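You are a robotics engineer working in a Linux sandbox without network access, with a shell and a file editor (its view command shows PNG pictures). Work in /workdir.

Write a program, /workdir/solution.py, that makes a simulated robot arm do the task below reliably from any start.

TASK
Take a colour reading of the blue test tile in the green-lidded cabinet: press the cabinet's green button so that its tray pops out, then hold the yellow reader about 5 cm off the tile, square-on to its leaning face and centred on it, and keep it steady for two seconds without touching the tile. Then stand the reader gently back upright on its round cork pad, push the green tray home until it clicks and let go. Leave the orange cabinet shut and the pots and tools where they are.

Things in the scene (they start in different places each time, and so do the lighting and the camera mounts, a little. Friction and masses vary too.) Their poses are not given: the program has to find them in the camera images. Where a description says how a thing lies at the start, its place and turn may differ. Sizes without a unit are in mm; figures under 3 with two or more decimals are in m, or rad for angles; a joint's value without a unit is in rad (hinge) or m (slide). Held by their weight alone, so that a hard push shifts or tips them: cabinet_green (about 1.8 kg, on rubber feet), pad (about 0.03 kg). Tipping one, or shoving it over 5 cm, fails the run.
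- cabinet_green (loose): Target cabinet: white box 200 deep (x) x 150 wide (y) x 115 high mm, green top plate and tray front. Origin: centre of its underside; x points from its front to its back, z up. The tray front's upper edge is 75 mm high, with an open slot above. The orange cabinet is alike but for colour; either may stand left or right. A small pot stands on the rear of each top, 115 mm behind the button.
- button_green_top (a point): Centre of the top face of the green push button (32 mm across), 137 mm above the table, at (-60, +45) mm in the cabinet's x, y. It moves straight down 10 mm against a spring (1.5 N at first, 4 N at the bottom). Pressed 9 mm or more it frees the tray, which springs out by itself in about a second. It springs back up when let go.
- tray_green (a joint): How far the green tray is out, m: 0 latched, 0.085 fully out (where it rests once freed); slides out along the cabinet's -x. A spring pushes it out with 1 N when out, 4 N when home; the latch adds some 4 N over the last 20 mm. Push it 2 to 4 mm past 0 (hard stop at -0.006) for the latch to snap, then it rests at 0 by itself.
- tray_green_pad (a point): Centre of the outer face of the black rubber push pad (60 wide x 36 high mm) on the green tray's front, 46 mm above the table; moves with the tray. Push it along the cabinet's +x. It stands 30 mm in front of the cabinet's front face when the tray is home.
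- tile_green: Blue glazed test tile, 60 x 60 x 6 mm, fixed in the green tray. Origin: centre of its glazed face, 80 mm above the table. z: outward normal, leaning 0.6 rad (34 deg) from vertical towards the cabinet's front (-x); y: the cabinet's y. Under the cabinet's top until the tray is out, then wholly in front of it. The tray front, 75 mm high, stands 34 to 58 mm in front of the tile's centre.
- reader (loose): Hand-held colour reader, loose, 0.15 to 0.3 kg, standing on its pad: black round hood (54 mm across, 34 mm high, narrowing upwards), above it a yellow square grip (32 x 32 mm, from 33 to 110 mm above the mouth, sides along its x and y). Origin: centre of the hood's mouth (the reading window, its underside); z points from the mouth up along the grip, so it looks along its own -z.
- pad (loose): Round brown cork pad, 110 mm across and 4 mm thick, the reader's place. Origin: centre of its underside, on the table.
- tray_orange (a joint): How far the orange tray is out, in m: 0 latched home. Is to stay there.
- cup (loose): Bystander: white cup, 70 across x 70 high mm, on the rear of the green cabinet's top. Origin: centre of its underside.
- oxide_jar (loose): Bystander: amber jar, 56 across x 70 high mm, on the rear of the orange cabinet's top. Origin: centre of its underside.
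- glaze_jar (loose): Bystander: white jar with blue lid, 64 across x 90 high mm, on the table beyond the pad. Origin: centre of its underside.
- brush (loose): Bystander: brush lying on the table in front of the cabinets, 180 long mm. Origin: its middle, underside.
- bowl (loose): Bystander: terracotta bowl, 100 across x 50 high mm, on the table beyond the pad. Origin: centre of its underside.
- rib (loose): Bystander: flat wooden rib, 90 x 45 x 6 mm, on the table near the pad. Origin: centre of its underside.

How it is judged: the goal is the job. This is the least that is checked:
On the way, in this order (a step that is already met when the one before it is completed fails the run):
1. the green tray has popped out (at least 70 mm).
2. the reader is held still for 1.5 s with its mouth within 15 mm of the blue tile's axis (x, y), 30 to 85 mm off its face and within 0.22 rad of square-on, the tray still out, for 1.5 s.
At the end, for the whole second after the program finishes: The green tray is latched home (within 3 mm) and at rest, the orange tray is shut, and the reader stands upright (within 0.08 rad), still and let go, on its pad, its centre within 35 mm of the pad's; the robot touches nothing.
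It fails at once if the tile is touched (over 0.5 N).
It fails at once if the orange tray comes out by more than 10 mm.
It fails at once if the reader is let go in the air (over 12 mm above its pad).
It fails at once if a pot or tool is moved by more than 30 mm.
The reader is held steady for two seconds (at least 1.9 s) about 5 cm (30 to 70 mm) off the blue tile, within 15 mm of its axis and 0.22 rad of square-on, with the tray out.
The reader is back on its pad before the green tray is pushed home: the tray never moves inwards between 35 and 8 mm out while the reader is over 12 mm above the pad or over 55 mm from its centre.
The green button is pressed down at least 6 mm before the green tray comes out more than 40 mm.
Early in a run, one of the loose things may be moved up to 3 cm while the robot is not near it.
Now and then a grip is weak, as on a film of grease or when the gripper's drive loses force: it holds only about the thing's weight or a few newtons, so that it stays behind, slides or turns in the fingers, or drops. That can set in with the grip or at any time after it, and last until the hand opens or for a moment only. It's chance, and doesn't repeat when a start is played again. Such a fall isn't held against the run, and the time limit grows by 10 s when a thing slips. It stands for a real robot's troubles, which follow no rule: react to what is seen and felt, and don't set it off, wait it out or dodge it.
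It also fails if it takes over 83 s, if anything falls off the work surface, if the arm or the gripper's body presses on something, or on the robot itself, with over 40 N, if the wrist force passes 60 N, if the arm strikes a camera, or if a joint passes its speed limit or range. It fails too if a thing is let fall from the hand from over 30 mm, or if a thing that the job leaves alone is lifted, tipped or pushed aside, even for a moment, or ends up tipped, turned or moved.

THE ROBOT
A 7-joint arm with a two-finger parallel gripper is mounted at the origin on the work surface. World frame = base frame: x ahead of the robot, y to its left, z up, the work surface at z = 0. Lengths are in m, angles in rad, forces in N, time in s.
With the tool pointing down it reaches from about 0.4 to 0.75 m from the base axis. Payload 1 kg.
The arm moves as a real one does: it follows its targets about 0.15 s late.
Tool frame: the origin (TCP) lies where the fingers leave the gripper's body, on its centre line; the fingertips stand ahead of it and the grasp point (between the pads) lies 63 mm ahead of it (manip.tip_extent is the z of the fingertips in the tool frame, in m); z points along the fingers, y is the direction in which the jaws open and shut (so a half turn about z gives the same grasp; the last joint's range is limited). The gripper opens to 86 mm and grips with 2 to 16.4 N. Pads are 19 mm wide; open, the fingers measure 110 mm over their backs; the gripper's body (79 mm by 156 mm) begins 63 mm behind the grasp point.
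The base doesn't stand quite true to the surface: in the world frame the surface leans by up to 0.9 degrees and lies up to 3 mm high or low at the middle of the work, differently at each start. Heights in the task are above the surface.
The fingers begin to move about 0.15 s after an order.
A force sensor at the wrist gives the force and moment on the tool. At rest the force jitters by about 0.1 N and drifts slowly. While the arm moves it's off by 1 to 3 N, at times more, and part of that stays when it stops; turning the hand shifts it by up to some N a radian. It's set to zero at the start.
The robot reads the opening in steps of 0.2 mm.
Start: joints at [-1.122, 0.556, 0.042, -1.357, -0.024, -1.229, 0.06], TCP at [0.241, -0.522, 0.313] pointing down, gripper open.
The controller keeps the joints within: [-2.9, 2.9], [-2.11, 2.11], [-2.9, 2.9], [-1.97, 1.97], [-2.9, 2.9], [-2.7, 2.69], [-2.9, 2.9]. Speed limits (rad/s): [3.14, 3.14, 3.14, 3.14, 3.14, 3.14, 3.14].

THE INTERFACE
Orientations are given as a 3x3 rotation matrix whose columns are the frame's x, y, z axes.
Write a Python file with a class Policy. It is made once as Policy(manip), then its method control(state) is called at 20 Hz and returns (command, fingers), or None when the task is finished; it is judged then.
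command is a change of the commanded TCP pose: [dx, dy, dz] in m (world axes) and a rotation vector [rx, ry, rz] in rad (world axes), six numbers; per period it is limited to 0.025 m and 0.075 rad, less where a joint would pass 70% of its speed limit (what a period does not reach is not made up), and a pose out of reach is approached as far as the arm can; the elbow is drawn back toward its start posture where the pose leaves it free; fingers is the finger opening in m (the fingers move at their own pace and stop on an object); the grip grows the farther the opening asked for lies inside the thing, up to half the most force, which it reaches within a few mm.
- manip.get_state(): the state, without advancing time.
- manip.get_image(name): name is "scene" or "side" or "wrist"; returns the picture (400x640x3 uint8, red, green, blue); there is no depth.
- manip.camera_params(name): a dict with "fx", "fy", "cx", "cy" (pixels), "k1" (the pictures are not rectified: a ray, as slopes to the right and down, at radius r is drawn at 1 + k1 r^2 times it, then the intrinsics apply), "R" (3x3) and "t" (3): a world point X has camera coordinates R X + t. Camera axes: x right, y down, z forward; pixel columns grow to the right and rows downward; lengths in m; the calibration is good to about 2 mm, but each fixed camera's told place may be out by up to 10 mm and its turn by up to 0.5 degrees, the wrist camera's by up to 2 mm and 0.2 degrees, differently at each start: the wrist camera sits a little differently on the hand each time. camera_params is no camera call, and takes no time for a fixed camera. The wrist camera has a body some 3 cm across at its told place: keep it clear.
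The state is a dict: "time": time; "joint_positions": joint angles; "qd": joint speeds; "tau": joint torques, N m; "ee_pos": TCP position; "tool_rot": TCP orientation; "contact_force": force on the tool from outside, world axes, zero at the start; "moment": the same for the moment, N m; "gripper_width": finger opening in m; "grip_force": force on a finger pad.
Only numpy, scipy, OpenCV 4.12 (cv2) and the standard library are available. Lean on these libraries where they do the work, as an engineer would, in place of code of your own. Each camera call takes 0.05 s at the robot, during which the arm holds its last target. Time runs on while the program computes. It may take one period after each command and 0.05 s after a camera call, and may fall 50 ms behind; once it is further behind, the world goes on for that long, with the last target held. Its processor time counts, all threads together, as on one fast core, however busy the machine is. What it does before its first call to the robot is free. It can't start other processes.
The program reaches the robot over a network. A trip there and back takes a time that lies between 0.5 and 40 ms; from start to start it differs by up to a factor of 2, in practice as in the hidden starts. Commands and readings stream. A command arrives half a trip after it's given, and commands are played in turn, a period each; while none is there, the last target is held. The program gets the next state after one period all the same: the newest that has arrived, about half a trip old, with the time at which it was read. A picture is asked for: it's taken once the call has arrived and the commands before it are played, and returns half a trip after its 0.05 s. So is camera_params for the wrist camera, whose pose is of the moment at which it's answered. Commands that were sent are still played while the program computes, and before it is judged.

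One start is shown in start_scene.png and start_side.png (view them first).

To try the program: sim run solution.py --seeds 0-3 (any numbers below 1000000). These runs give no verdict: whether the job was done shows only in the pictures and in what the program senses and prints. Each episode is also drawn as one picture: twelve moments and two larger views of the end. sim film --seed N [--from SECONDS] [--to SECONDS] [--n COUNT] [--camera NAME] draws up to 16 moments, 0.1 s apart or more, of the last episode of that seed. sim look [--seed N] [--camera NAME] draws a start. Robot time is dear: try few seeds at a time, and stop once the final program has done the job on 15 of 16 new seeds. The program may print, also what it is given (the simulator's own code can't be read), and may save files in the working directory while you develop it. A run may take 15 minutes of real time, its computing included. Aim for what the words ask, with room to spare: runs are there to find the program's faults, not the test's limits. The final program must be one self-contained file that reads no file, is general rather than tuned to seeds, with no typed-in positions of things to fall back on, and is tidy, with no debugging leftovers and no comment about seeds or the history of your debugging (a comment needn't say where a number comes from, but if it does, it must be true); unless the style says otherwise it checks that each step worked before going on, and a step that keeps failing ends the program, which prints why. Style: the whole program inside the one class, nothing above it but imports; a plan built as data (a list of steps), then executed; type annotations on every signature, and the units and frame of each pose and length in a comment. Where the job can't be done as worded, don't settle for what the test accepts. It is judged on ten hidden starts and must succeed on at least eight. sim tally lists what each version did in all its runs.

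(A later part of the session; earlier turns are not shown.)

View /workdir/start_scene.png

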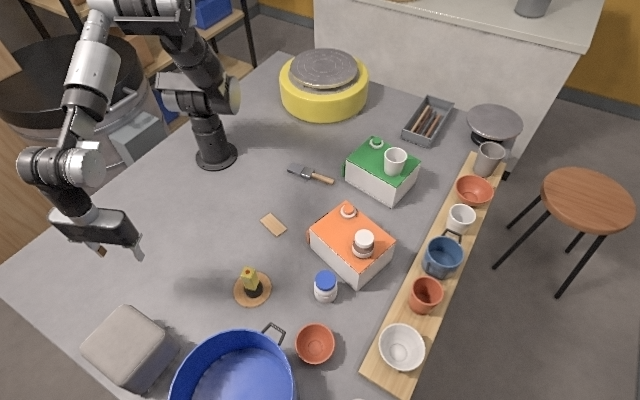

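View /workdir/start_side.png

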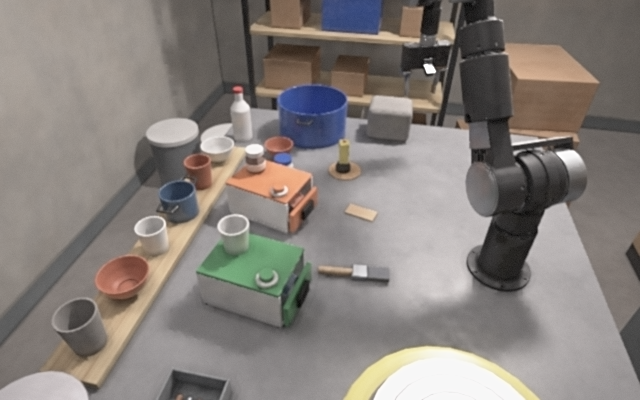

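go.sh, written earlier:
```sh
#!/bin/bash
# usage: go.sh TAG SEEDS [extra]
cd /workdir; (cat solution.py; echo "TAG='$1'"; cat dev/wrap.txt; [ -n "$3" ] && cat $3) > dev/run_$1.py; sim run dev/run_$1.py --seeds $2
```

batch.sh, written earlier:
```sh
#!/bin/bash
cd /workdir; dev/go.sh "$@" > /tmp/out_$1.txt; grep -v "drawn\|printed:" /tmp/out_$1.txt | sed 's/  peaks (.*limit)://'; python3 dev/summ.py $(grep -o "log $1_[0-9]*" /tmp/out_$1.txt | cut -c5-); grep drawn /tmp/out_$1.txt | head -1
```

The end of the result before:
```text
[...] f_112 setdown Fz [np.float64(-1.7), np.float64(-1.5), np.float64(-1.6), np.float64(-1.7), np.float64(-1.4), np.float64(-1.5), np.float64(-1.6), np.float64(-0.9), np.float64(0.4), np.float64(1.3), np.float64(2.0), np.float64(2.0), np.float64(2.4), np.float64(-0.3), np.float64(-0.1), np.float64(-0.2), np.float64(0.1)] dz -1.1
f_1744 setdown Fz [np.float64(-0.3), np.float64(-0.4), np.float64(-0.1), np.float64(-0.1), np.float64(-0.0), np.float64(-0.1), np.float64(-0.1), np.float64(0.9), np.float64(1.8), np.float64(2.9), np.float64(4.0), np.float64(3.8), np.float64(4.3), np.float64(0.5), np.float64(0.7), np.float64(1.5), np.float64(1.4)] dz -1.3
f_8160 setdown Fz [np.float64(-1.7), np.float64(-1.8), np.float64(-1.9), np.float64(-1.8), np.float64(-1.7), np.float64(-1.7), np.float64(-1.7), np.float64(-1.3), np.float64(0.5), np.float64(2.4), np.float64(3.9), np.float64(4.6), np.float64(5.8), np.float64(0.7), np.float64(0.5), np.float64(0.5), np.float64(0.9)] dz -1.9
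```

```bash
cd /workdir && cat -n solution.py
```

```bash
cd /workdir && cat dev/batch.sh; cat dev/x_drop.txt; cat dev/ed.py; sim tally
```

```text
     1	import itertools
     2	from typing import Any, Callable, Generator, Iterator, NamedTuple, Optional, Sequence
     3	
     4	import cv2
     5	import numpy as np
     6	from scipy.interpolate import interp1d
     7	from scipy.optimize import OptimizeResult, least_squares, minimize
     8	from scipy.signal import convolve
     9	from scipy.spatial.transform import Rotation
    10	
    11	
    12	class Policy:
    13	    """Opens the green cabinet, reads its tile, puts the reader back and shuts the tray.
    14	
    15	    Everywhere, lengths are in m, angles in rad, forces in N and times in s. A pose is a 4x4
    16	    matrix. Poses and points are in the world frame unless their comment names another.
    17	    The cabinet and reader frames are those of the task; the pad's lies on its top face.
    18	    """
    19	
    20	    Motion = Iterator[np.ndarray]  # one command (m, rad; world axes) per control period
    21	
    22	    class Step(NamedTuple):
    23	        name: str
    24	        action: Callable[[], Iterator[np.ndarray]]
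    25	        resume: str  # the step to go on from if this one fails
    26	
    27	    class View(NamedTuple):
    28	        rgb: np.ndarray  # white-balanced picture, 0 to 1
    29	        matrix: np.ndarray  # intrinsics, pixels
    30	        distortion: np.ndarray
    31	        pose: np.ndarray  # camera pose, world frame
    32	
    33	    class Failure(Exception):
    34	        """A step's check did not pass."""
    35	
    36	    PERIOD = 0.05  # s
    37	    TRIES = 4  # failures of one step that end the program
    38	
    39	    # The robot.
    40	    OPEN = 0.086  # m between the fingers
    41	    GRASP_POINT = np.array([0.0, 0.0, 0.063])  # m, tool frame
    42	    WRIST = np.array([0.0, 0.0, -0.234])  # m, tool frame
    43	    SHOULDER = np.array([0.0, 0.0, 0.282])  # m, world frame
    44	    UPPER_ARM, FOREARM = 0.453, 0.352  # m
    45	    ELBOW_FREE = 0.46  # m from shoulder to wrist; any nearer, the elbow has to swing out
    46	    ELBOW_EASY = 0.42  # m from shoulder to wrist at which that swing is still small
    47	
    48	    # The cabinet.
    49	    BUTTON = np.array([-0.060, 0.045, 0.137])  # m, cabinet frame
    50	    PUSH_PAD = np.array([-0.130, 0.0, 0.046])  # m, cabinet frame, tray home
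    51	    TILE = np.array([-0.072, 0.0, 0.080])  # m, cabinet frame, tray home
    52	    TILE_LEAN = 0.6  # rad from vertical
    53	    TRAY_OUT = 0.085  # m along the cabinet's -x
    54	
    55	    # The reader. It is gripped askew, so that the hand is upright, and in reach, at the tile.
    56	    GRIP_LEANS = (0.6, 0.7, 0.8)  # rad between the fingers and the reader's axis; more for a cabinet near the base
    57	    GRIP_HEIGHT = 0.060  # m, reader frame z: near its centre of mass
    58	    END_HEIGHT = 0.094  # m, reader frame z: gripped here, a lying reader tends to swing upright
    59	    LYING_PITCH = 1.69  # rad from vertical of a reader that lies on its hood and its top end
    60	    CARRY_HEIGHT = 0.16  # m, world z of the carried mouth: above the cabinets' buttons
    61	    STAND_OFF = 0.05  # m, tile frame z of the mouth during the reading
    62	    READING_TIME = 2.3  # s
    63	
    64	    # Hue from and to (degrees), least saturation, least chroma.
    65	    COLOURS = {"green": (85, 170, 0.08, 0.065), "yellow": (38, 72, 0.25, 0.08), "warm yellow": (33, 72, 0.25, 0.08),
    66	               "cork": (12, 37, 0.22, 0.05), "any": (0, 360, 0.25, 0.05)}
    67	
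    68	    def __init__(self, manip: Any) -> None:
    69	        cv2.setNumThreads(1)
    70	        self.manip = manip
    71	        self.state: dict = {}
    72	        self.fingers = self.OPEN  # m, the opening asked for
    73	
    74	        # Convex solids, as their corners in m.
    75	        flat, full = (-0.014, 0.014), (-0.016, 0.016)
    76	        self.plate = self.box((-0.1, 0.1), (-0.075, 0.075), (0.110, 0.115))  # cabinet frame
    77	        self.button = self.ring(0.016, 0.0) + self.BUTTON  # cabinet frame
    78	        self.collar = np.vstack([self.ring(0.023, -0.022), self.ring(0.023, -0.012)]) + self.BUTTON  # cabinet frame
    79	        self.tray_front = self.box((-0.118, -0.106), (-0.072, 0.072), (0.015, 0.075))  # cabinet frame, tray home
    80	        self.tray_top = np.maximum(self.tray_front, (-1.0, -1.0, 0.072))  # its upper face, often all that is lit
    81	        self.grip = np.vstack([self.box(full, flat, (0.035, 0.108)), self.box(flat, full, (0.035, 0.108)),
    82	                               self.box(flat, flat, (0.033, 0.110))])  # reader frame
    83	        self.neck = np.minimum(self.grip, (1.0, 1.0, 0.045))  # reader frame: the grip's end at the hood
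    84	        self.cap = np.maximum(self.grip, (-1.0, -1.0, 0.106))  # reader frame: the grip's top end
    85	        self.hood = np.vstack([self.ring(0.027, 0.0), self.ring(0.027, 0.016), self.ring(0.018, 0.034)])  # reader frame
    86	        self.disc = self.ring(0.055, 0.0)  # pad frame
    87	        # Points around the gripper's body, its cameras and the wrist: m, tool frame.
    88	        self.hand = np.vstack([self.box((-0.05, 0, 0.05), (-0.09, -0.045, 0, 0.045, 0.09), (0.01, -0.04, -0.09)),
    89	                               self.box((-0.1, 0.1), (-0.03, 0.01), (-0.03, -0.08)),
    90	                               self.box((-0.07, 0, 0.07), (-0.09, 0, 0.09), (-0.15, -0.2, -0.25, -0.3))])
    91	
    92	        # What has been measured so far.
    93	        self.mount: Optional[np.ndarray] = None  # wrist camera pose, tool frame
    94	        self.cabinet: Optional[np.ndarray] = None  # pose, world frame
    95	        self.tray = 0.0  # m out
    96	        self.pad: Optional[np.ndarray] = None  # pose, world frame
    97	        self.reader: Optional[np.ndarray] = None  # pose when last seen or held, world frame
    98	        self.held: Optional[np.ndarray] = None  # reader pose, tool frame; None if the hand is empty
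    99	        self.clutter: list[list[tuple[Policy.View, np.ndarray]]] = []  # masks of coloured things, by fixed camera
   100	        self.tile_read = False
   101	
   102	        plan = [
   103	            self.Step("survey", self.survey, resume="survey"),
   104	            self.Step("open tray", self.open_tray, resume="open tray"),
   105	            self.Step("pick reader", self.pick_reader, resume="pick reader"),
   106	            self.Step("read tile", self.read_tile, resume="pick reader"),
   107	            self.Step("return reader", self.return_reader, resume="pick reader"),
   108	            self.Step("close tray", self.close_tray, resume="close tray"),
   109	        ]
   110	        self.program = self.execute(plan)
   111	
   112	    def control(self, state: dict) -> Optional[tuple[np.ndarray, float]]:
   113	        self.state = state
   114	        command = next(self.program, None)
   115	        return None if command is None else (command, self.fingers)
   116	
   117	    def execute(self, plan: list[Step]) -> Motion:
   118	        names = [step.name for step in plan]
   119	        failures = dict.fromkeys(names, 0)
   120	        index = 0
   121	        while index < len(plan):
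   122	            step = plan[index]
   123	            try:
   124	                yield from step.action()
   125	                index += 1
   126	            except self.Failure as why:
   127	                failures[step.name] += 1
   128	                print(f"{self.state['time']:.1f} s: '{step.name}' failed: {why}.")
   129	                if failures[step.name] == self.TRIES:
   130	                    print(f"Giving up: '{step.name}' failed {self.TRIES} times.")
   131	                    return
   132	                yield from self.wait(0.25)
   133	                index = names.index(step.resume)
   134	        print(f"Done after {self.state['time']:.1f} s.")
   135	
   136	    def require(self, condition: bool, why: str) -> None:
   137	        if not condition:
   138	            raise self.Failure(why)
   139	
   140	    # ------------------------------------------------------------------ the plan's steps
   141	
   142	    def survey(self) -> Motion:
   143	        """Finds the green cabinet and the reader roughly, with the fixed cameras."""
   144	        views = self.overview()
   145	        yield from self.wait(0.1)
   146	        self.mount = np.linalg.inv(self.tool()) @ self.camera("wrist")[2]
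   147	        tops = [self.on_level(view, max(blobs, key=cv2.contourArea), self.plate[:, 2].max()).mean(axis=0)
   148	                for view in views if (blobs := self.blobs(view, "green", 200))]
   149	        self.require(bool(tops), "no green cabinet is in sight")
   150	        starts = [self.radial(np.mean(tops, axis=0)) @ self.pose(yaw=turn) for turn in (-0.6, 0.0)]
   151	        self.require(self.fit_cabinet(views, starts, (0.0,), 0.008, 0.3), "the green cabinet was not recognised")
   152	        self.reader = self.pose(self.spot_reader(views))
   153	
   154	    def open_tray(self) -> Motion:
   155	        """Presses the button to its stop with the shut fingers, and sees the tray out."""
   156	        def fingertips(above: float) -> np.ndarray:  # tool pose; m above the button's top
   157	            return self.aim(self.cabinet, self.BUTTON + (0, 0, above), 0.0, self.manip.tip_extent)
   158	
   159	        yield from self.inspect_cabinet()
   160	        if self.tray < 0.075:
   161	            self.fingers = 0.0
   162	            yield from self.move(fingertips(0.04), fingertips(0.008))
   163	            felt = yield from self.push(fingertips(-0.022), speed=0.018, limit=6.5)
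   164	            yield from self.wait(0.2)
   165	            yield from self.move(fingertips(0.04), settle=False)
   166	            yield from self.inspect_cabinet()
   167	            self.require(self.tray >= 0.075, "the tray did not pop out" if felt else "the button was not felt")
   168	
   169	    def pick_reader(self) -> Motion:
   170	        """Takes the reader. One that slipped or fell is first stood on its pad, if a reading is still due."""
   171	        if self.held is not None:
   172	            yield from self.stand_reader()
   173	        yield from self.inspect_reader(self.spot_reader(self.overview()))
   174	        if not self.upright() and not self.tile_read:
   175	            yield from self.grasp_reader()
   176	            yield from self.stand_reader()
   177	            yield from self.inspect_reader(self.reader[:3, 3])
   178	            self.require(self.upright(), "the reader fell over again")
   179	        if not (self.tile_read and self.reader_home()):
   180	            yield from self.grasp_reader()
   181	
   182	    def read_tile(self) -> Motion:
   183	        """Holds the reader square-on to the tile, and watches that it stays put in the fingers."""
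   184	        def facing(off: float) -> np.ndarray:  # tool pose; the mouth is off m along the tile's normal
   185	            return self.tile() @ self.pose((0, 0, off)) @ np.linalg.inv(self.held)
   186	
   187	        if self.tile_read:
   188	            return
   189	        yield from self.move(self.raised(self.tool()), self.overhead(facing(0.09)), facing(0.09), speed=0.25, settle=False)
   190	        view = self.look("wrist")
   191	        self.require(self.hold_is_firm(view), "the reader slipped on the way")
   192	        self.fit_cabinet([view], self.around(self.cabinet), (self.tray,), 0.001, 0.5)  # in case the cabinet was shifted
   193	        yield from self.move(facing(self.STAND_OFF), speed=0.1)
   194	        until = self.state["time"] + self.READING_TIME
   195	        while self.state["time"] < until:
   196	            yield from self.wait(0.2)
   197	            self.require(self.hold_is_firm(self.look("wrist")), "the reader slipped during the reading")
   198	        self.tile_read = True
   199	
   200	    def return_reader(self) -> Motion:
   201	        if self.held is not None:
   202	            yield from self.stand_reader()
   203	            yield from self.inspect_reader(self.reader[:3, 3])
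   204	        self.require(self.reader_home(), "the reader does not stand in the middle of its pad")
   205	
   206	    def close_tray(self) -> Motion:
   207	        """Pushes the tray through its latch to the hard stop, and sees it stay home."""
   208	        def fingertips(out: float, above: float, tilts: tuple[float, float]) -> np.ndarray:
   209	            # Tool pose with the fingers' edge, 6 mm from their middle, on the push pad of a tray that is out m out,
   210	            # above m over the pad's centre. Tilted forward (rad) the hand clears the cabinet; tilted back it reaches nearer.
   211	            return self.first_in_reach([self.aim(self.cabinet, self.PUSH_PAD + (-out - 0.006, 0, above), tilt, self.manip.tip_extent)
   212	                                        for tilt in np.linspace(*tilts, 8)])
   213	
   214	        yield from self.inspect_cabinet()
   215	        if self.tray > 0.01:
   216	            self.fingers = 0.0
   217	            start, far, close = self.tray + 0.018, (0.0, -0.35), (0.15, 0.03)
   218	            before = fingertips(start, 0.009, far)
   219	            yield from self.move(self.pose((0, 0, 0.1)) @ before, before)
   220	            yield from self.move(fingertips(0.035, 0.009, close), speed=0.07, settle=False)
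   221	            # The latch takes about as much force as slides the cabinet, so the fingers also drag it down onto its feet.
   222	            yield from self.push(fingertips(0.0, 0.0, close), speed=0.03, limit=9.0)
   223	            yield from self.push(fingertips(-0.012, -0.002, close), speed=0.01, limit=3.0)
   224	            clear = self.pose(self.cabinet[:3, 0] * -0.022) @ self.tool()
   225	            yield from self.move(clear, self.pose((0, 0, 0.1)) @ clear, speed=0.15, settle=False)
   226	            yield from self.inspect_cabinet()
   227	            self.require(self.tray <= 0.01, "the tray did not latch")
   228	
   229	    # ------------------------------------------------------------------ handling the reader
   230	
   231	    def tile(self) -> np.ndarray:
   232	        return self.cabinet @ self.pose(self.TILE - (self.tray, 0, 0), pitch=-self.TILE_LEAN)
   233	
   234	    def upright(self) -> bool:
   235	        return bool(self.reader[2, 2] > np.cos(0.5))
   236	
   237	    def reader_home(self) -> bool:
   238	        return self.upright() and bool(np.linalg.norm((self.reader - self.pad)[:2, 3]) < 0.025)
   239	
   240	    def grasp_reader(self) -> Motion:
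   241	        """Grips the reader from its least awkward side, and lifts it a little to try the grip."""
   242	        options = []  # penalty, reader pose (turned about its own axis), grasp pose in the reader frame
   243	        if self.upright():
   244	            facing = self.tile() @ self.pose((0, 0, self.STAND_OFF))
   245	            reading = self.first_in_reach([self.aim(facing, (0, 0, self.GRIP_HEIGHT), -lean, self.GRASP_POINT[2]) for lean in self.GRIP_LEANS])
< truncated lines 246-511 >
...t_area)
   512	
   513	    @staticmethod
   514	    def slopes(view: View, pixels: np.ndarray) -> np.ndarray:
   515	        """The pixels' rays, as x/z and y/z in the camera frame."""
   516	        return cv2.undistortPoints(pixels[:, None].astype(float), view.matrix, view.distortion)[:, 0]
   517	
   518	    def on_level(self, view: View, pixels: np.ndarray, height: float) -> np.ndarray:
   519	        """The points (m) at which the pixels' rays come down to a world height (m)."""
   520	        rays = np.c_[self.slopes(view, pixels), np.ones(len(pixels))] @ view.pose[:3, :3].T
   521	        return view.pose[:3, 3] + rays * (height - view.pose[2, 3]) / rays[:, 2:]
   522	
   523	    @staticmethod
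   524	    def sample(view: View, picture: np.ndarray, slopes: np.ndarray) -> np.ndarray:
   525	        """The picture's values along a grid of rays."""
   526	        bent = slopes * (1 + view.distortion[0] * np.minimum((slopes ** 2).sum(axis=-1, keepdims=True), 2.0))
   527	        pixels = bent * view.matrix.diagonal()[:2] + view.matrix[:2, 2]
   528	        return cv2.remap(picture, pixels.astype(np.float32), None, cv2.INTER_LINEAR, borderMode=cv2.BORDER_REPLICATE)
   529	
   530	    def covered(self, view: View, mask: np.ndarray, points: np.ndarray) -> np.ndarray:
   531	        """Which of the points (m) are seen inside the mask."""
   532	        local = self.apply(np.linalg.inv(view.pose), points)
   533	        return self.sample(view, mask, local[None, :, :2] / local[:, 2:])[0] > 127
   534	
   535	    def outline(self, view: View, blobs: list[np.ndarray]) -> np.ndarray:
   536	        """Up to 200 rays through the blobs' contours, leaving out the picture's border."""
   537	        pixels = np.vstack([np.empty((0, 2)), *blobs])
   538	        pixels = pixels[((pixels > 1) & (pixels < np.array(view.rgb.shape[1::-1]) - 2)).all(axis=1)]
   539	        return self.slopes(view, pixels[::len(pixels) // 200 + 1]) if len(pixels) else pixels
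   540	
   541	    @staticmethod
   542	    def silhouette(solid: np.ndarray) -> tuple[np.ndarray, np.ndarray, np.ndarray]:
   543	        """Corners, edges and outward normals, as slopes, of the outline of a solid (m, camera frame)."""
   544	        corners = solid[:, :2] / np.maximum(solid[:, 2:], 0.01)
   545	        hull = corners[cv2.convexHull(corners.astype(np.float32), returnPoints=False)[:, 0]]
   546	        edges = np.diff(hull, axis=0, append=hull[:1])
   547	        return hull, edges, edges[:, ::-1] * (1, -1) / np.hypot(edges[:, :1], edges[:, 1:])
   548	
   549	    def outside(self, rays: np.ndarray, solid: np.ndarray) -> np.ndarray:
   550	        """How far, as a slope, each ray passes outside the outline of a solid (m, camera frame)."""
   551	        hull, _, normals = self.silhouette(solid)
   552	        return (rays @ normals.T - (hull * normals).sum(axis=1)).max(axis=1)
   553	
   554	    def contrast(self, view: View, feature: np.ndarray, solid: np.ndarray, widths: tuple[float, ...]) -> float:
   555	        """How sharply (-1 to 1) a feature falls across the outline of a solid (m, camera frame); widths in pixels."""
   556	        hull, edges, normals = self.silhouette(solid)
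   557	        ends = np.r_[0, np.cumsum(np.hypot(*edges.T))]
   558	        index, part = np.divmod(np.interp((np.arange(80) + 0.5) / 80 * ends[-1], ends, np.arange(len(ends))), 1)
   559	        index = index.astype(int)
   560	        points = hull[index] + edges[index] * part[:, None]
   561	        across = np.array(widths)[:, None, None] / view.matrix[0, 0] * normals[index]
   562	        values = self.sample(view, feature, np.vstack([points - across, points + across]))
   563	        return float(np.tanh(values[:len(widths)] - values[len(widths):]).mean())
   564	
   565	    def fit(self, outlines: list[tuple[View, np.ndarray]], shape: Callable[[np.ndarray], list[np.ndarray]],
   566	            start: np.ndarray, spread: Sequence[float]) -> tuple[np.ndarray, np.ndarray, float]:
   567	        """Fits a thing's pose to its outlines; hidden stretches count as outliers.
   568	
   569	        shape gives its solids (m, own frame) for any further unknowns. spread says how far it may be
   570	        from the start pose: shift (m) and turn (rad) in its own frame, then the further unknowns.
   571	        Returns the pose, the further unknowns and the share of the outline that is explained.
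   572	        """
   573	        if sum(len(rays) for _, rays in outlines) < 20:
   574	            return start, np.zeros(len(spread) - 6), 0.0
   575	        cameras = [np.linalg.inv(view.pose) for view, _ in outlines]
   576	
   577	        def moved(x: np.ndarray) -> np.ndarray:
   578	            return start @ self.rigid(cv2.Rodrigues(x[3:6])[0], x[:3])
   579	
   580	        def gaps(x: np.ndarray, scale: float) -> np.ndarray:
   581	            # Pixels from each ray to the outline of all solids together or, close in, of any one of them.
   582	            pose = moved(x)
   583	            each = np.hstack([[view.matrix[0, 0] * self.outside(rays, self.apply(camera @ pose, solid)) for solid in shape(x[6:])]
   584	                              for camera, (view, rays) in zip(cameras, outlines)])
   585	            return each[(each if scale > 10 else np.abs(each)).argmin(axis=0), np.arange(each.shape[1])]
   586	
   587	        def residuals(u: np.ndarray, scale: float) -> np.ndarray:  # Cauchy loss on the gaps, but not on the prior
   588	            gap = gaps(u * spread, scale)
   589	            return np.r_[0.5 * np.sign(gap) * np.sqrt(np.log1p((gap / scale) ** 2)), u]
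   590	
   591	        u = np.zeros(len(spread))
   592	        for scale in (20.0, 5.0, 1.5):
   593	            u = least_squares(residuals, u, args=(scale,), ftol=1e-3, max_nfev=20).x
   594	        x = u * spread
   595	        return moved(x), x[6:], float(np.mean(np.abs(gaps(x, scale)) < 2.5))
   596	
   597	    # ------------------------------------------------------------------ moving the arm
   598	
   599	    def tool(self) -> np.ndarray:
   600	        return self.rigid(self.state["tool_rot"], self.state["ee_pos"])
   601	
   602	    def wait(self, duration: float) -> Motion:
   603	        for _ in range(round(duration / self.PERIOD)):
   604	            yield np.zeros(6)
   605	
   606	    def travel(self, goal: np.ndarray) -> Motion:
   607	        """Opens the empty hand and takes it to a tool pose, first backing out and up if it is low."""
   608	        self.fingers = self.OPEN
   609	        route = [goal]
   610	        if self.tool()[2, 3] < 0.22:
   611	            back = self.tool() @ self.pose((0, 0, -0.07))
   612	            route = [back, self.pose((0, 0, max(0.0, 0.25 - back[2, 3]))) @ back, goal]
   613	        yield from self.move(*route, settle=False)
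   614	
   615	    def move(self, *route: np.ndarray, speed: float = 0.4, settle: bool = True) -> Motion:
   616	        """Takes the tool smoothly along a route of poses at up to speed m/s; settle also removes the last error."""
   617	        poses = [self.tool()]
   618	        for goal in route:
   619	            poses += self.sweep(poses[-1], goal)
   620	        changes = np.array([self.difference(begin, end) for begin, end in zip(poses, poses[1:])])
   621	        swing = np.abs(np.diff([min(self.reach(pose), self.ELBOW_FREE) for pose in poses]))
   622	        # Turn at up to 1.2 rad/s, and close in on the shoulder at up to 0.05 m/s where that swings the elbow.
   623	        spans = np.max([np.linalg.norm(changes[:, :3], axis=1) / speed, np.linalg.norm(changes[:, 3:], axis=1) / 1.2, swing / 0.05], axis=0)
   624	        clock = np.r_[0, np.cumsum(spans + 1e-6)]
   625	        ticks = np.linspace(0, clock[-1], int(clock[-1] / self.PERIOD) + 2)
   626	        commands = np.diff(interp1d(clock, np.cumsum([np.zeros(6), *changes], axis=0), axis=0)(ticks), axis=0)
   627	        window = np.hanning(11)[1:-1, None]
   628	        yield from self.play([*convolve(commands, window / window.sum()), *self.wait(0.25)])
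   629	        for _ in range(3):
   630	            error = self.difference(self.tool(), route[-1])
   631	            shift, turn = np.linalg.norm(error[:3]), np.linalg.norm(error[3:])
   632	            if shift < (0.003 if settle else 0.015) and turn < (0.02 if settle else 0.1):
   633	                return
   634	            count = 4 + int(max(shift / 0.004, turn / 0.03))
   635	            yield from self.play([*[error / count] * count, *self.wait(0.25)])
   636	        self.require(shift < 0.015 and turn < 0.1, "the arm cannot reach the pose")
   637	
   638	    def play(self, commands: list[np.ndarray]) -> Motion:
   639	        """Sends the commands, but stops at a collision or when the reader leaves the fingers."""
   640	        limit = np.linalg.norm(self.state["contact_force"]) + 18.0
   641	        for command in commands:
   642	            self.require(np.linalg.norm(self.state["contact_force"]) < limit, "the hand ran into something")
   643	            if self.held is not None and self.state["gripper_width"] < 0.025:
   644	                self.reader, self.held = self.tool() @ self.held, None
   645	                raise self.Failure("the reader fell out of the hand")
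   646	            yield command
   647	
   648	    def push(self, goal: np.ndarray, speed: float, limit: float) -> Generator[np.ndarray, None, bool]:
   649	        """Moves straight towards a tool pose at speed m/s; True if stopped by limit N more resistance."""
   650	        change = self.difference(self.tool(), goal)
   651	        distance = np.linalg.norm(change[:3]) + 1e-9
   652	        count = int(distance / speed / self.PERIOD) + 1
   653	        rest = np.array(self.state["contact_force"])
   654	        for command in self.play([*[change / count] * count, *self.wait(0.2)]):
   655	            if (rest - self.state["contact_force"]) @ change[:3] / distance > limit:
   656	                yield -2 * command  # takes back what the lagging arm has yet to do
   657	                return True
   658	            yield command
   659	        return False
   660	
   661	    def sweep(self, begin: np.ndarray, end: np.ndarray) -> list[np.ndarray]:
   662	        """Tool poses from begin to end that go round the base, not past it."""
   663	        first, last = np.arctan2(begin[1, 3], begin[0, 3]), np.arctan2(end[1, 3], end[0, 3])
   664	        start = self.pose(yaw=-first) @ begin
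   665	        change = self.difference(start, self.pose(yaw=-last) @ end)
   666	        return [self.pose(yaw=first + part * (last - first))
   667	                @ self.rigid(cv2.Rodrigues(part * change[3:])[0] @ start[:3, :3], start[:3, 3] + part * change[:3])
   668	                for part in np.linspace(0, 1, 9)[1:]]
   669	
   670	    def reach(self, tool: np.ndarray) -> float:
   671	        """The distance (m) from shoulder to wrist at a tool pose."""
   672	        return float(np.linalg.norm(self.apply(tool, self.WRIST) - self.SHOULDER))
   673	
   674	    def first_in_reach(self, tools: list[np.ndarray]) -> np.ndarray:
   675	        """The first of the tool poses that needs little elbow swing, or else the last."""
   676	        return next((tool for tool in tools if self.reach(tool) > self.ELBOW_EASY), tools[-1])
   677	
   678	    def awkwardness(self, tool: np.ndarray) -> float:
   679	        """A cost for a tool pose: the arm folded or stretched, the wrist straight or near a limit, the hand among things."""
   680	        x, y, z = self.apply(tool, self.WRIST) - self.SHOULDER
   681	        reach = self.reach(tool)
   682	        bend = np.arccos(np.clip((reach ** 2 + self.FOREARM ** 2 - self.UPPER_ARM ** 2) / (2 * reach * self.FOREARM), -1, 1))
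   683	        forearm = self.pose(yaw=np.arctan2(y, x), pitch=np.arccos(z / reach) + bend)
   684	        roll, flex, twist = Rotation.from_matrix(forearm[:3, :3].T @ tool[:3, :3] * (-1, -1, 1)).as_euler("ZYZ")  # joints 5 to 7
   685	        excess = np.array([(0.47 - reach) / 0.04, (reach - 0.60) / 0.07, (0.7 - flex) / 0.2, (flex - 2.2) / 0.2,
   686	                           (abs(roll) - 2.0) / 0.3, (abs(twist) - 2.0) / 0.3])
   687	        # A low point is taken to be occupied if both fixed cameras see colour there.
   688	        points = np.vstack([self.apply(tool, self.hand) + (0, 0, lift) for lift in (-0.03, 0.0, 0.03)])
   689	        crowded = max(np.sum((points[:, 2] < 0.14) & np.all([self.covered(view, mask, points) for view, mask in pair], axis=0))
   690	                      for pair in self.clutter)
   691	        return float(np.sum(np.maximum(excess, 0) ** 2) + 0.2 * abs(twist) + 0.25 * crowded)
   692	
   693	    # ------------------------------------------------------------------ geometry
   694	
   695	    def aim(self, frame: np.ndarray, point: Sequence[float], tilt: float, ahead: float) -> np.ndarray:
   696	        """The tool pose that points down the frame's z, tilted (rad) towards its x, at a point (m, in that frame) ahead m off."""
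   697	        return frame @ self.pose(point, pitch=-tilt) @ self.rigid(np.diag([1, -1, -1]), (0, 0, ahead))
   698	
   699	    def radial(self, point: np.ndarray) -> np.ndarray:
   700	        """The frame on the table under a point (m) whose x points away from the base."""
   701	        return self.pose((point[0], point[1], 0.0), np.arctan2(point[1], point[0]))
   702	
   703	    def pose(self, position: Sequence[float] = (0, 0, 0), yaw: float = 0.0, pitch: float = 0.0) -> np.ndarray:
   704	        """A pose at a position (m), turned (rad) about z and then about its own y."""
   705	        return self.rigid(cv2.Rodrigues(np.array([0.0, 0.0, yaw]))[0] @ cv2.Rodrigues(np.array([0.0, pitch, 0.0]))[0], position)
   706	
   707	    @staticmethod
   708	    def rigid(rotation: np.ndarray, position: Sequence[float]) -> np.ndarray:
   709	        pose = np.eye(4)
   710	        pose[:3, :3], pose[:3, 3] = rotation, position
   711	        return pose
   712	
   713	    @staticmethod
   714	    def difference(begin: np.ndarray, end: np.ndarray) -> np.ndarray:
   715	        """The shift (m) and rotation vector (rad), in world axes, from one pose to another."""
   716	        return np.r_[end[:3, 3] - begin[:3, 3], cv2.Rodrigues(end[:3, :3] @ begin[:3, :3].T)[0].ravel()]
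   717	
   718	    @staticmethod
   719	    def apply(pose: np.ndarray, points: np.ndarray) -> np.ndarray:
   720	        return points @ pose[:3, :3].T + pose[:3, 3]
   721	
   722	    @staticmethod
   723	    def box(*coordinates: Sequence[float]) -> np.ndarray:
   724	        return np.array(list(itertools.product(*coordinates)))
   725	
   726	    @staticmethod
   727	    def ring(radius: float, height: float) -> np.ndarray:
   728	        turn = np.linspace(0, 2 * np.pi, 24, endpoint=False)
   729	        return np.c_[radius * np.cos(turn), radius * np.sin(turn), np.full_like(turn, height)]
```

```text
#!/bin/bash
cd /workdir; dev/go.sh "$@" > /tmp/out_$1.txt; grep -v "drawn\|printed:" /tmp/out_$1.txt | sed 's/  peaks (.*limit)://'; python3 dev/summ.py $(grep -o "log $1_[0-9]*" /tmp/out_$1.txt | cut -c5-); grep drawn /tmp/out_$1.txt | head -1

class Policy(Policy):
    WHEN = {'3648': ('read tile', 1.9, .5), '4672': ('read tile', 3.0, .5), '4624': ('return reader', 2.0, .5), '3664': ('read tile', 1.5, .1),
            '3776': ('read tile', 6.5, .5), '2656': ('read tile', 5.5, .05), '0': ('return reader', 1.2, .5), '9456': ('read tile', 0.9, .5)}
    def control(s, st):
        c = super().control(st)
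        if c is not None and hasattr(s, 'key'):
            name, after, dur = s.WHEN[s.key.split('_')[1]]
            t0 = [float(n.split()[0]) for n in s.notes if name in n]
            if t0 and st['time'] > t0[0] + after:
                s.left = getattr(s, 'left', round(dur / .05)) - 1
                if s.left >= 0: return c[0], 0.036
        return c
s=open('solution.py').read()
def rep(a,b):
    global s
    assert s.count(a)>=1,a
    s=s.replace(a,b)
def between(a,b,new):
    global s
    i=s.index(a); j=s.index(b,i); s=s[:i]+new+s[j:]
def save(): open('solution.py','w').write(s)
version 1, dev/probe0.py: 1 runs, on seeds 0; peak wrist force 0 N, highest fall 0 mm, largest shift of a thing to be left alone 0 mm
version 2, dev/probe1.py: 1 runs, on seeds 0; peak wrist force 2 N, highest fall 0 mm, largest shift of a thing to be left alone 0 mm
version 3, dev/probe2.py: 14 runs, on seeds 1-14; peak wrist force 2 N, highest fall 0 mm, largest shift of a thing to be left alone 0 mm
version 4, dev/run_a.py: 1 runs, on seeds 0; peak wrist force 17 N, highest fall 0 mm, largest shift of a thing to be left alone 0 mm
version 5, dev/run_b.py: 8 runs, on seeds 8-15; peak wrist force 43 N, highest fall 22 mm, largest shift of a thing to be left alone 6 mm
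version 6, dev/run_lab.py: 2 runs, on seeds 8,15; peak wrist force 7 N, highest fall 0 mm, largest shift of a thing to be left alone 0 mm
version 7, dev/run_c.py: 8 runs, on seeds 8-15; peak wrist force 13 N, highest fall 0 mm, largest shift of a thing to be left alone 3 mm
version 8, dev/run_d.py: 4 runs, on seeds 8-11; peak wrist force 56 N, highest fall 138 mm, largest shift of a thing to be left alone 73 mm
version 9, dev/run_e.py: 12 runs, on seeds 16-27; peak wrist force 14 N, highest fall 0 mm, largest shift of a thing to be left alone 26 mm
version 10, dev/run_f.py: 5 runs, on seeds 16,18-19,21,23; peak wrist force 15 N, highest fall 0 mm, largest shift of a thing to be left alone 1 mm
The program as it stands hasn't run.
```

```bash
cd /workdir && sed -n 240,380p solution.py
```

```bash
cd /workdir && sed -n 380,512p solution.py; cat dev/go.sh; cat dev/summ.py; ls dev data | head -100
```

```text
    def grasp_reader(self) -> Motion:
        """Grips the reader from its least awkward side, and lifts it a little to try the grip."""
        options = []  # penalty, reader pose (turned about its own axis), grasp pose in the reader frame
        if self.upright():
            facing = self.tile() @ self.pose((0, 0, self.STAND_OFF))
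            reading = self.first_in_reach([self.aim(facing, (0, 0, self.GRIP_HEIGHT), -lean, self.GRASP_POINT[2]) for lean in self.GRIP_LEANS])
            options = [(0.0, self.reader @ self.pose(yaw=k * np.pi / 2), np.linalg.inv(facing) @ reading) for k in range(4)]
        else:
            # The more the hand leans towards the top end now, the less it must lean to stand the reader up.
            for side, lean in itertools.product((1, -1), np.arange(1.1, 2.2, 0.15)):
                options.append((8 * (lean - 1.1) ** 2 + 2.5 * (side < 0), self.reader @ self.pose(yaw=np.pi * (side > 0)),
                                self.aim(np.eye(4), (0.008 * side, 0, self.END_HEIGHT), -side * lean, self.GRASP_POINT[2])))
        _, reader, grasp = min(options, key=lambda option: option[0] + self.awkwardness(option[1] @ option[2]))
        goal = reader @ grasp
        self.require(self.reach(goal) > 0.37, "the reader lies too near the base")
        self.fingers = 0.07
        yield from self.move(goal @ self.pose((0, 0, -0.09)))
        if self.upright():
            yield from self.move(goal, speed=0.12)
        else:
            yield from self.move(goal @ self.pose((0, 0, -0.02)), speed=0.12)
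            yield from self.push(goal, speed=0.03, limit=4.0)
        self.fingers = 0.0
        yield from self.wait(0.55)
        self.require(0.028 < self.state["gripper_width"] < 0.037, "the fingers did not close on the reader's grip")
        self.held = np.linalg.inv(grasp)
        if not self.upright():
            yield from self.move(self.pose((0, 0, 0.13)) @ self.tool(), speed=0.12, settle=False)
            self.hold_is_firm(self.look("wrist"))  # it may well have swung
            return
        self.held = self.track(self.look("wrist"), self.held)
        ground = (self.tool() @ self.held)[2, 3]  # m, world z of what it stands on
        if np.linalg.norm((self.reader - self.pad)[:2, 3]) < 0.04:
            self.pad[2, 3] = ground
        yield from self.move(self.pose((0, 0, 0.012)) @ self.tool(), speed=0.08, settle=False)
        if not self.hold_is_firm(self.look("wrist")):
            yield from self.set_down(self.pose((0, 0, ground - 0.006 - (self.tool() @ self.held)[2, 3])) @ self.tool())
            raise self.Failure("the reader did not come along")

    def stand_reader(self) -> Motion:
        """Stands the reader on the pad, however it sits in the fingers, and lets go once it is down."""
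        def over_pad(yaw: float, height: float) -> np.ndarray:  # tool pose; the mouth is height m above the pad
            lean = self.grip_numbers(self.held)[3]
            spare = lean - np.clip(lean, -1.4, 1.4)  # rad left for the reader to right itself: the hand must clear the table
            return self.pose(self.pad[:3, 3] + (0, 0, height + 0.027 * abs(spare)), yaw, -spare) @ np.linalg.inv(self.held)

        def best_yaw() -> float:
            return min(np.arange(24) * np.pi / 12, key=lambda yaw: self.awkwardness(over_pad(yaw, 0.0)))

        here = self.tool() @ self.held
        yaw = np.arctan2(here[1, 0], here[0, 0])
        if np.linalg.norm((here - self.pad)[:3, 3]) > 0.05 or here[2, 2] < np.cos(0.3):
            yaw = best_yaw()
            yield from self.move(self.raised(self.tool()), self.overhead(self.tool()), over_pad(yaw, self.CARRY_HEIGHT),
                                 over_pad(yaw, 0.05), speed=0.25, settle=False)
            view = self.look("wrist")
            self.hold_is_firm(view)
            self.fit_pad(view, self.pad[:3, 3], 0.0005)
        yield from self.move(over_pad(yaw, 0.007), speed=0.1)
        yield from self.set_down(over_pad(yaw, -0.010))

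    def set_down(self, lowest: np.ndarray) -> Motion:
        """Lowers the reader until it is felt to rest, at most to the given tool pose, and lets go."""
        yield from self.push(lowest, speed=0.01, limit=2.0)
        self.reader, self.held, self.fingers = self.tool() @ self.held, None, self.OPEN
        yield from self.wait(0.4)

    def hold_is_firm(self, view: View) -> bool:
        """Whether the reader sits in the fingers as before. If it has moved, its new pose is kept."""
        seen = self.track(view, self.held)
        _, _, slide, turn = self.grip_numbers(seen) - self.grip_numbers(self.held)
        if abs(slide) < 0.007 and abs(turn) < 0.14:
            return self.state["grip_force"] > 4.0
        self.held = seen
        return False

    def grip_numbers(self, held: np.ndarray) -> np.ndarray:
        """The grasp point (m, reader frame) and the fingers' lean (rad) for a reader pose in the tool frame."""
        tool = np.linalg.inv(held)
        return np.r_[self.apply(tool, self.GRASP_POINT), np.arctan2(-tool[0, 2], -tool[2, 2])]

    def raised(self, tool: np.ndarray) -> np.ndarray:
        """The tool pose lifted until the reader's mouth is at the carrying height."""
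        return self.pose((0, 0, max(0.0, self.CARRY_HEIGHT - (tool @ self.held)[2, 3]))) @ tool

    def overhead(self, tool: np.ndarray) -> np.ndarray:
        """An easy carrying pose over the tool pose, a little nearer the base: the wrist untwisted, a well gripped reader upright."""
        _, _, height, lean = self.grip_numbers(self.held)
        return self.aim(self.radial(self.apply(tool, self.GRASP_POINT)), (-0.045, 0, self.CARRY_HEIGHT + height),
                        -np.clip(lean, min(self.GRIP_LEANS), max(self.GRIP_LEANS)), self.GRASP_POINT[2])

    # ------------------------------------------------------------------ finding things

    def overview(self) -> list[View]:
        views = [self.look("scene"), self.look("side")]
        self.clutter.append([(view, cv2.dilate(self.mask(view, "any"), np.ones((7, 7), np.uint8))) for view in views])
        return views

    def inspect_cabinet(self) -> Motion:
        """Measures the cabinet and its tray from above its front."""
        yield from self.travel(self.aim(self.cabinet, (-0.125, 0, 0.33), 0.0, 0.0))
        found = self.fit_cabinet([self.look("wrist")], self.around(self.cabinet), (0.0, self.TRAY_OUT), 0.008, 0.5)
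        self.require(found, "the green cabinet was not recognised")

    def around(self, pose: np.ndarray) -> list[np.ndarray]:
        """Start poses for fitting a thing that may have been shifted."""
        return [pose @ self.pose((0.025 * x, 0.025 * y, 0)) for x, y in ((0, 0), (1, 0), (-1, 0), (0, 1), (0, -1))]

    def fit_cabinet(self, views: list[View], starts: list[np.ndarray], trays: Sequence[float],
                    height_spread: float, least_score: float) -> bool:
        """Tries the start poses with each tray travel (m), and keeps the best fit if it is good enough."""
        outlines = [(view, self.outline(view, self.blobs(view, "green", 200))) for view in views]
        masks = [(view, self.mask(view, "green")) for view in views]

        def attempt(start: np.ndarray, tray: float) -> tuple[float, np.ndarray, float]:
            def solids(more: np.ndarray) -> list[np.ndarray]:
                moving = [part - (tray + more[0], 0, 0) for part in (self.tray_front, self.tray_top)]
                return [self.plate, self.button, self.collar, *moving]

            spread = (0.05, 0.05, height_spread, 0.005, 0.005, 0.5, 0.0005 + 0.02 * tray)
            pose, (more,), score = self.fit(outlines, solids, start, spread)
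            # The tray front's upper face must be green where the fit puts it.
            upper = np.linspace((-0.112, -0.065, 0.075), (-0.112, 0.065, 0.075), 20) - (tray + more, 0, 0)  # m, cabinet frame
            green = max(self.covered(view, mask, self.apply(pose, upper)).mean() for view, mask in masks)
            return score * min(1.0, 2 * green), pose, tray + more

        fits = []
        for start in starts:
            fits += [attempt(start, tray) for tray in trays]
            score, cabinet, travel = max(fits, key=lambda fit: fit[0])
            if score > 0.75:
                break
        if score > least_score:
            self.cabinet, self.tray = cabinet, travel
        return score > least_score

    def spot_reader(self, views: list[View]) -> np.ndarray:
        """A rough place (m) of the reader: the yellow patch most like it, best if both fixed cameras see it."""
        sightings = []  # camera, place, likeness
        for camera, view in enumerate(views):
            for blob in self.yellow_blobs(view, 15):
```

```text
            for blob in self.yellow_blobs(view, 15):
                spot = self.on_level(view, blob, 0.05).mean(axis=0)
                pixel = np.linalg.norm(spot - view.pose[:3, 3]) / view.matrix[0, 0]  # m
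                area, length = cv2.contourArea(blob) * pixel ** 2, 2 * cv2.minEnclosingCircle(blob)[1] * pixel
                if area < 0.005 and length < 0.12 and 0.15 < np.hypot(*spot[:2]) < 0.8 and spot[0] > 0:
                    sightings.append((camera, spot, min(area / 0.002, 0.5)))
        if not sightings:
            self.require(self.reader is not None, "no reader is in sight")
            return self.reader[:3, 3]

        def belief(sighting: tuple[int, np.ndarray, float]) -> float:
            camera, spot, likeness = sighting
            twice = any(other != camera and np.linalg.norm(place - spot) < 0.09 for other, place, _ in sightings)
            return likeness + twice - (0.0 if self.reader is None else np.linalg.norm((self.reader[:3, 3] - spot)[:2]))

        return max(sightings, key=belief)[1]

    def inspect_reader(self, near: np.ndarray) -> Motion:
        """Measures the reader, standing or lying near the given point (m), and the pad if it is close by."""
        for _ in range(2):
            outward = max(0.0, 0.42 - np.hypot(*near[:2]))  # m; the upright hand reaches no nearer the base
            yield from self.travel(self.aim(self.radial(near), (outward, 0, 0.27), 0.0, 0.0))
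            view = self.look("wrist")
            seen = [(blob, self.on_level(view, blob, 0.05).mean(axis=0)) for blob in self.yellow_blobs(view, 800)
                    if cv2.minEnclosingCircle(blob)[1] < 75]
            self.require(bool(seen), "the reader is not under the hand")
            aimed, near = near, min((spot for _, spot in seen), key=lambda spot: np.linalg.norm((spot - near)[:2]))
            if np.linalg.norm((near - aimed)[:2]) < 0.06:
                break
        if self.pad is None or np.linalg.norm((near - self.pad[:3, 3])[:2]) < 0.1:
            self.fit_pad(view, near if self.pad is None else self.pad[:3, 3], 0.005)
        self.require(self.pad is not None, "the pad was not recognised")
        fits = [fit for blob, spot in seen if np.linalg.norm(spot - near) < 0.04 for fit in self.fit_reader(view, blob)]
        score, reader = max(fits, key=lambda fit: fit[0])
        self.require(score > 0.6, "the reader was not recognised")
        self.reader = reader

    def fit_reader(self, view: View, blob: np.ndarray) -> Iterator[tuple[float, np.ndarray]]:
        """Fits standing and lying readers to a yellow blob; gives each one's score and pose."""
        level = self.pad[2, 3]  # m, world z
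        x, y, _ = self.on_level(view, blob, level + 0.075).mean(axis=0)
        starts = [(self.pose((x, y, level), yaw), (0.05, 0.05, 0.002, 0.01, 0.01, 1.0)) for yaw in (0.0, np.pi / 6, np.pi / 3)]
        along_x, along_y, x, y = cv2.fitLine(self.on_level(view, blob, level + 0.02)[:, :2].astype(np.float32), cv2.DIST_L2, 0, 0, 0).ravel()
        for turn in (0.0, np.pi):
            middle = self.pose((x, y, level + 0.017), np.arctan2(along_y, along_x) + turn, self.LYING_PITCH)
            starts.append((middle @ self.pose((0, 0, -0.07)), (0.005, 0.05, 0.05, 0.5, 0.04, 0.05)))
        outlines, dark = [(view, self.outline(view, [blob]))], self.darkness(view)
        for start, spread in starts:
            pose, _, score = self.fit(outlines, lambda _: [self.grip, self.cap], start, spread)
            yield score + 0.3 * self.contrast(view, dark, self.apply(np.linalg.inv(view.pose) @ pose, self.hood), (4.0, 8.0)), pose

    def fit_pad(self, view: View, near: np.ndarray, height_spread: float) -> None:
        """Fits the pad to the largest cork blob near the given point (m), and keeps a good fit."""
        level = 0.004 if self.pad is None else self.pad[2, 3]  # m, world z
        blobs = [blob for blob in self.blobs(view, "cork", 2000)
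                 if np.linalg.norm((self.on_level(view, blob, level).mean(axis=0) - near)[:2]) < 0.1]
        if blobs:
            blob = max(blobs, key=cv2.contourArea)
            (x, y), _ = cv2.minEnclosingCircle(self.on_level(view, blob, level)[:, :2].astype(np.float32))
            pad, _, score = self.fit([(view, self.outline(view, [blob]))], lambda _: [self.disc], self.pose((x, y, level)),
                                     (0.05, 0.05, height_spread, 0.003, 0.003, 0.003))
            if score > 0.4:
                self.pad = pad

    def track(self, view: View, held: np.ndarray) -> np.ndarray:
        """The gripped reader's pose (tool frame) that best fits the wrist picture's edges, given its last one."""
        red, green, blue = cv2.split(view.rgb)
        yellow = (10 * green - 4 * red - 6 * blue) / (cv2.max(red, cv2.max(green, blue)) + 0.15)
        parts = [(self.grip, yellow, 1.0), (self.neck, yellow, 1.0), (self.hood, self.darkness(view), 0.7)]
        units = np.array([0.003, 0.001, 0.002, 0.05])  # of the grip numbers: m, m, m, rad
        last = self.grip_numbers(held) / units
        to_camera = np.linalg.inv(self.mount)
        # Along the picture's column between the fingers, the grip should cover all that is yellow.
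        middle = self.apply(to_camera, self.GRASP_POINT)
        column = np.c_[np.full(60, middle[0] / middle[2]), np.linspace(-0.47, 0.47, 60)]
        is_yellow = self.sample(view, self.mask(view, "warm yellow"), column[None])[0] / 255

        def placed(u: np.ndarray) -> np.ndarray:
            *point, lean = u * units
            return np.linalg.inv(self.aim(np.eye(4), point, -lean, self.GRASP_POINT[2]))

        def cost(u: np.ndarray, widths: tuple[float, ...]) -> float:
            pose = to_camera @ placed(u)
            prior = 0.002 * (u[0] ** 2 + u[1] ** 2) + 0.06 * np.tanh((u[3] - last[3]) ** 2 / 4)
            stray = np.mean(is_yellow * np.tanh(self.outside(column, self.apply(pose, self.grip)) * view.matrix[0, 0] / widths[-1]))
            return prior + 1.5 * stray - sum(weight * self.contrast(view, feature, self.apply(pose, solid), widths) for solid, feature, weight in parts)

        def refine(u: np.ndarray) -> OptimizeResult:
            return minimize(cost, u, args=((1.5, 3.0, 7.0),), method="Nelder-Mead",
                            options={"initial_simplex": np.vstack([u, u + 1.5 * np.eye(4)]), "xatol": 0.2, "fatol": 0.003})

        # Its weight draws the reader outwards, and turns it towards the vertical.
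        nearby = refine(last)
        grid = [np.array([0.0, nearby.x[1], height, lean]) for height in np.arange(last[2] - 4, 58, 2)
                for lean in np.arange(min(last[3], -5), max(last[3], 19) + 1, 2.5)]
        grid.sort(key=lambda u: cost(u, (5.0, 10.0)))
        return placed(min([nearby, *map(refine, grid[:3])], key=lambda result: result.fun).x)

    # ------------------------------------------------------------------ pictures

    def camera(self, name: str) -> tuple[np.ndarray, np.ndarray, np.ndarray]:
        """The camera's intrinsics, distortion and pose."""
        params = self.manip.camera_params(name)
        matrix = np.array([[params["fx"], 0, params["cx"]], [0, params["fy"], params["cy"]], [0, 0, 1]])
        return matrix, np.array([params["k1"], 0, 0, 0]), np.linalg.inv(self.rigid(params["R"], params["t"]))

    def look(self, name: str) -> View:
        image, camera = self.manip.get_image(name), self.camera(name)
        image = cv2.GaussianBlur(image, (0, 0), 0.8).astype(np.float32) / 255
        sample = image[::8, ::8].reshape(-1, 3)
        grey = np.median(sample[np.ptp(sample, axis=1) <= 0.25 * sample.max(axis=1)], axis=0)
        return self.View(image * (grey.mean() / grey), *camera)

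    def mask(self, view: View, colour: str) -> np.ndarray:
        low, high, least_saturation, least_chroma = self.COLOURS[colour]
        hue, saturation, value = cv2.split(cv2.cvtColor(view.rgb, cv2.COLOR_RGB2HSV))
        return cv2.inRange(cv2.merge([hue, saturation, saturation * value]), (low, least_saturation, least_chroma), (high, 2, 2))

    @staticmethod
    def darkness(view: View) -> np.ndarray:
        red, green, blue = cv2.split(view.rgb)
        return -3 * np.log(cv2.max(red, cv2.max(green, blue)) + 0.05)

    def blobs(self, view: View, colour: str, least_area: float) -> list[np.ndarray]:
        """The contours (pixels) of the patches of a colour that cover more than least_area pixels."""
        mask = cv2.morphologyEx(self.mask(view, colour), cv2.MORPH_OPEN, np.ones((3, 3), np.uint8))
        contours, _ = cv2.findContours(mask, cv2.RETR_EXTERNAL, cv2.CHAIN_APPROX_NONE)
        return [contour[:, 0] for contour in contours if cv2.contourArea(contour) > least_area]

    def yellow_blobs(self, view: View, least_area: float) -> list[np.ndarray]:
        """Yellow patches at two hue limits, as the light decides which of them parts the reader from the cork."""
        return self.blobs(view, "yellow", least_area) + self.blobs(view, "warm yellow", least_area)

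#!/bin/bash
# usage: go.sh TAG SEEDS [extra]
cd /workdir; (cat solution.py; echo "TAG='$1'"; cat dev/wrap.txt; [ -n "$3" ] && cat $3) > dev/run_$1.py; sim run dev/run_$1.py --seeds $2
import sys,glob,numpy as np,cv2
sys.path.insert(0,'dev'); from load import load
np.set_printoptions(precision=1,suppress=True,linewidth=200)
for k in sys.argv[1:]:
    d=load(k); L=d['log']; Q=np.array([s['joint_positions'] for s in L])
    print('##',k,' '.join(n.replace('== ','') for n in d['notes'][2:]),'| q3',Q[:,2].min().round(2),Q[:,2].max().round(2),'q4max',Q[:,3].max().round(2),'q6max',Q[:,5].max().round(2),'q7',Q[:,6].min().round(2),Q[:,6].max().round(2))
    cab=[];hold=[];rd=[];pad=[]
    for s in d['shots']:
        F=[f for f in s['fits']]
        c=[f for f in F if len(f['r'][1])==1]
        if c and s['name']=='wrist':
            f=max(c,key=lambda f:f['r'][2]); T=f['r'][0]; cab.append(f"{(T[:3,3]*1e3).round(0).astype(int)}{np.arctan2(T[1,0],T[0,0]):.2f}/{f['r'][2]:.2f}")
        hold+=[f"{f['r'][1][0]:.0f},{f['r'][1][2]:.0f},{f['r'][1][3]:.2f}" for f in F if f['r'][2]==9]
        o=[f for f in F if len(f['r'][1])==0]
        pad+=[f"{(f['r'][0][:3,3]*1e3).round(1)}/{f['r'][2]:.2f}" for f in o if len(f['parts'][0])==24 and np.ptp(f['parts'][0][:,2])<.005]
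        r=[f for f in o if np.ptp(f['parts'][0][:,2])>.005]
        if r: f=max(r,key=lambda f:f['r'][2]); rd.append(f"{(f['r'][0][:3,3]*1e3).round(1)} tilt {np.arccos(f['r'][0][2,2]):.2f}/"+','.join(f"{f['r'][2]:.2f}" for f in r))
    print('  cab',*cab); print('  hold',*hold); print('  pad',*pad); print('  reader',*rd)
data:
a_3352.pkl
b_3352.pkl
c_0.pkl
c_2656.pkl
c_3648.pkl
c_3664.pkl
c_3776.pkl
c_4624.pkl
c_4672.pkl
c_9456.pkl
d_3648.pkl
d_3664.pkl
d_4624.pkl
d_4672.pkl
e_112.pkl
e_1744.pkl
e_2144.pkl
e_2752.pkl
e_3264.pkl
e_400.pkl
e_6320.pkl
e_7856.pkl
e_8160.pkl
e_8688.pkl
e_8736.pkl
e_9616.pkl
f_112.pkl
f_1744.pkl
f_2752.pkl
f_8160.pkl
f_8736.pkl
kin.npy
lab_3648.pkl
lab_9456.pkl
p0.pkl
p1.pkl
start_0.pkl
start_1.pkl
start_10.pkl
start_11.pkl
start_12.pkl
start_13.pkl
start_2.pkl
start_3.pkl
start_4.pkl
start_5.pkl
start_6.pkl
start_7.pkl
start_8.pkl
start_9.pkl

dev:
batch.sh
ed.py
fit.py
go.sh
hold.py
hue.py
iklying.py
iksim.py
kin.py
load.py
masks.py
probe0.py
probe1.py
probe2.py
replay.py
run_a.py
run_b.py
run_c.py
run_d.py
run_e.py
run_f.py
run_lab.py
show.py
spot.py
starts.py
summ.py
top.py
trace.py
trk.py
trk2.py
v.py
wrap.txt
x_drop.txt
x_label.txt
```

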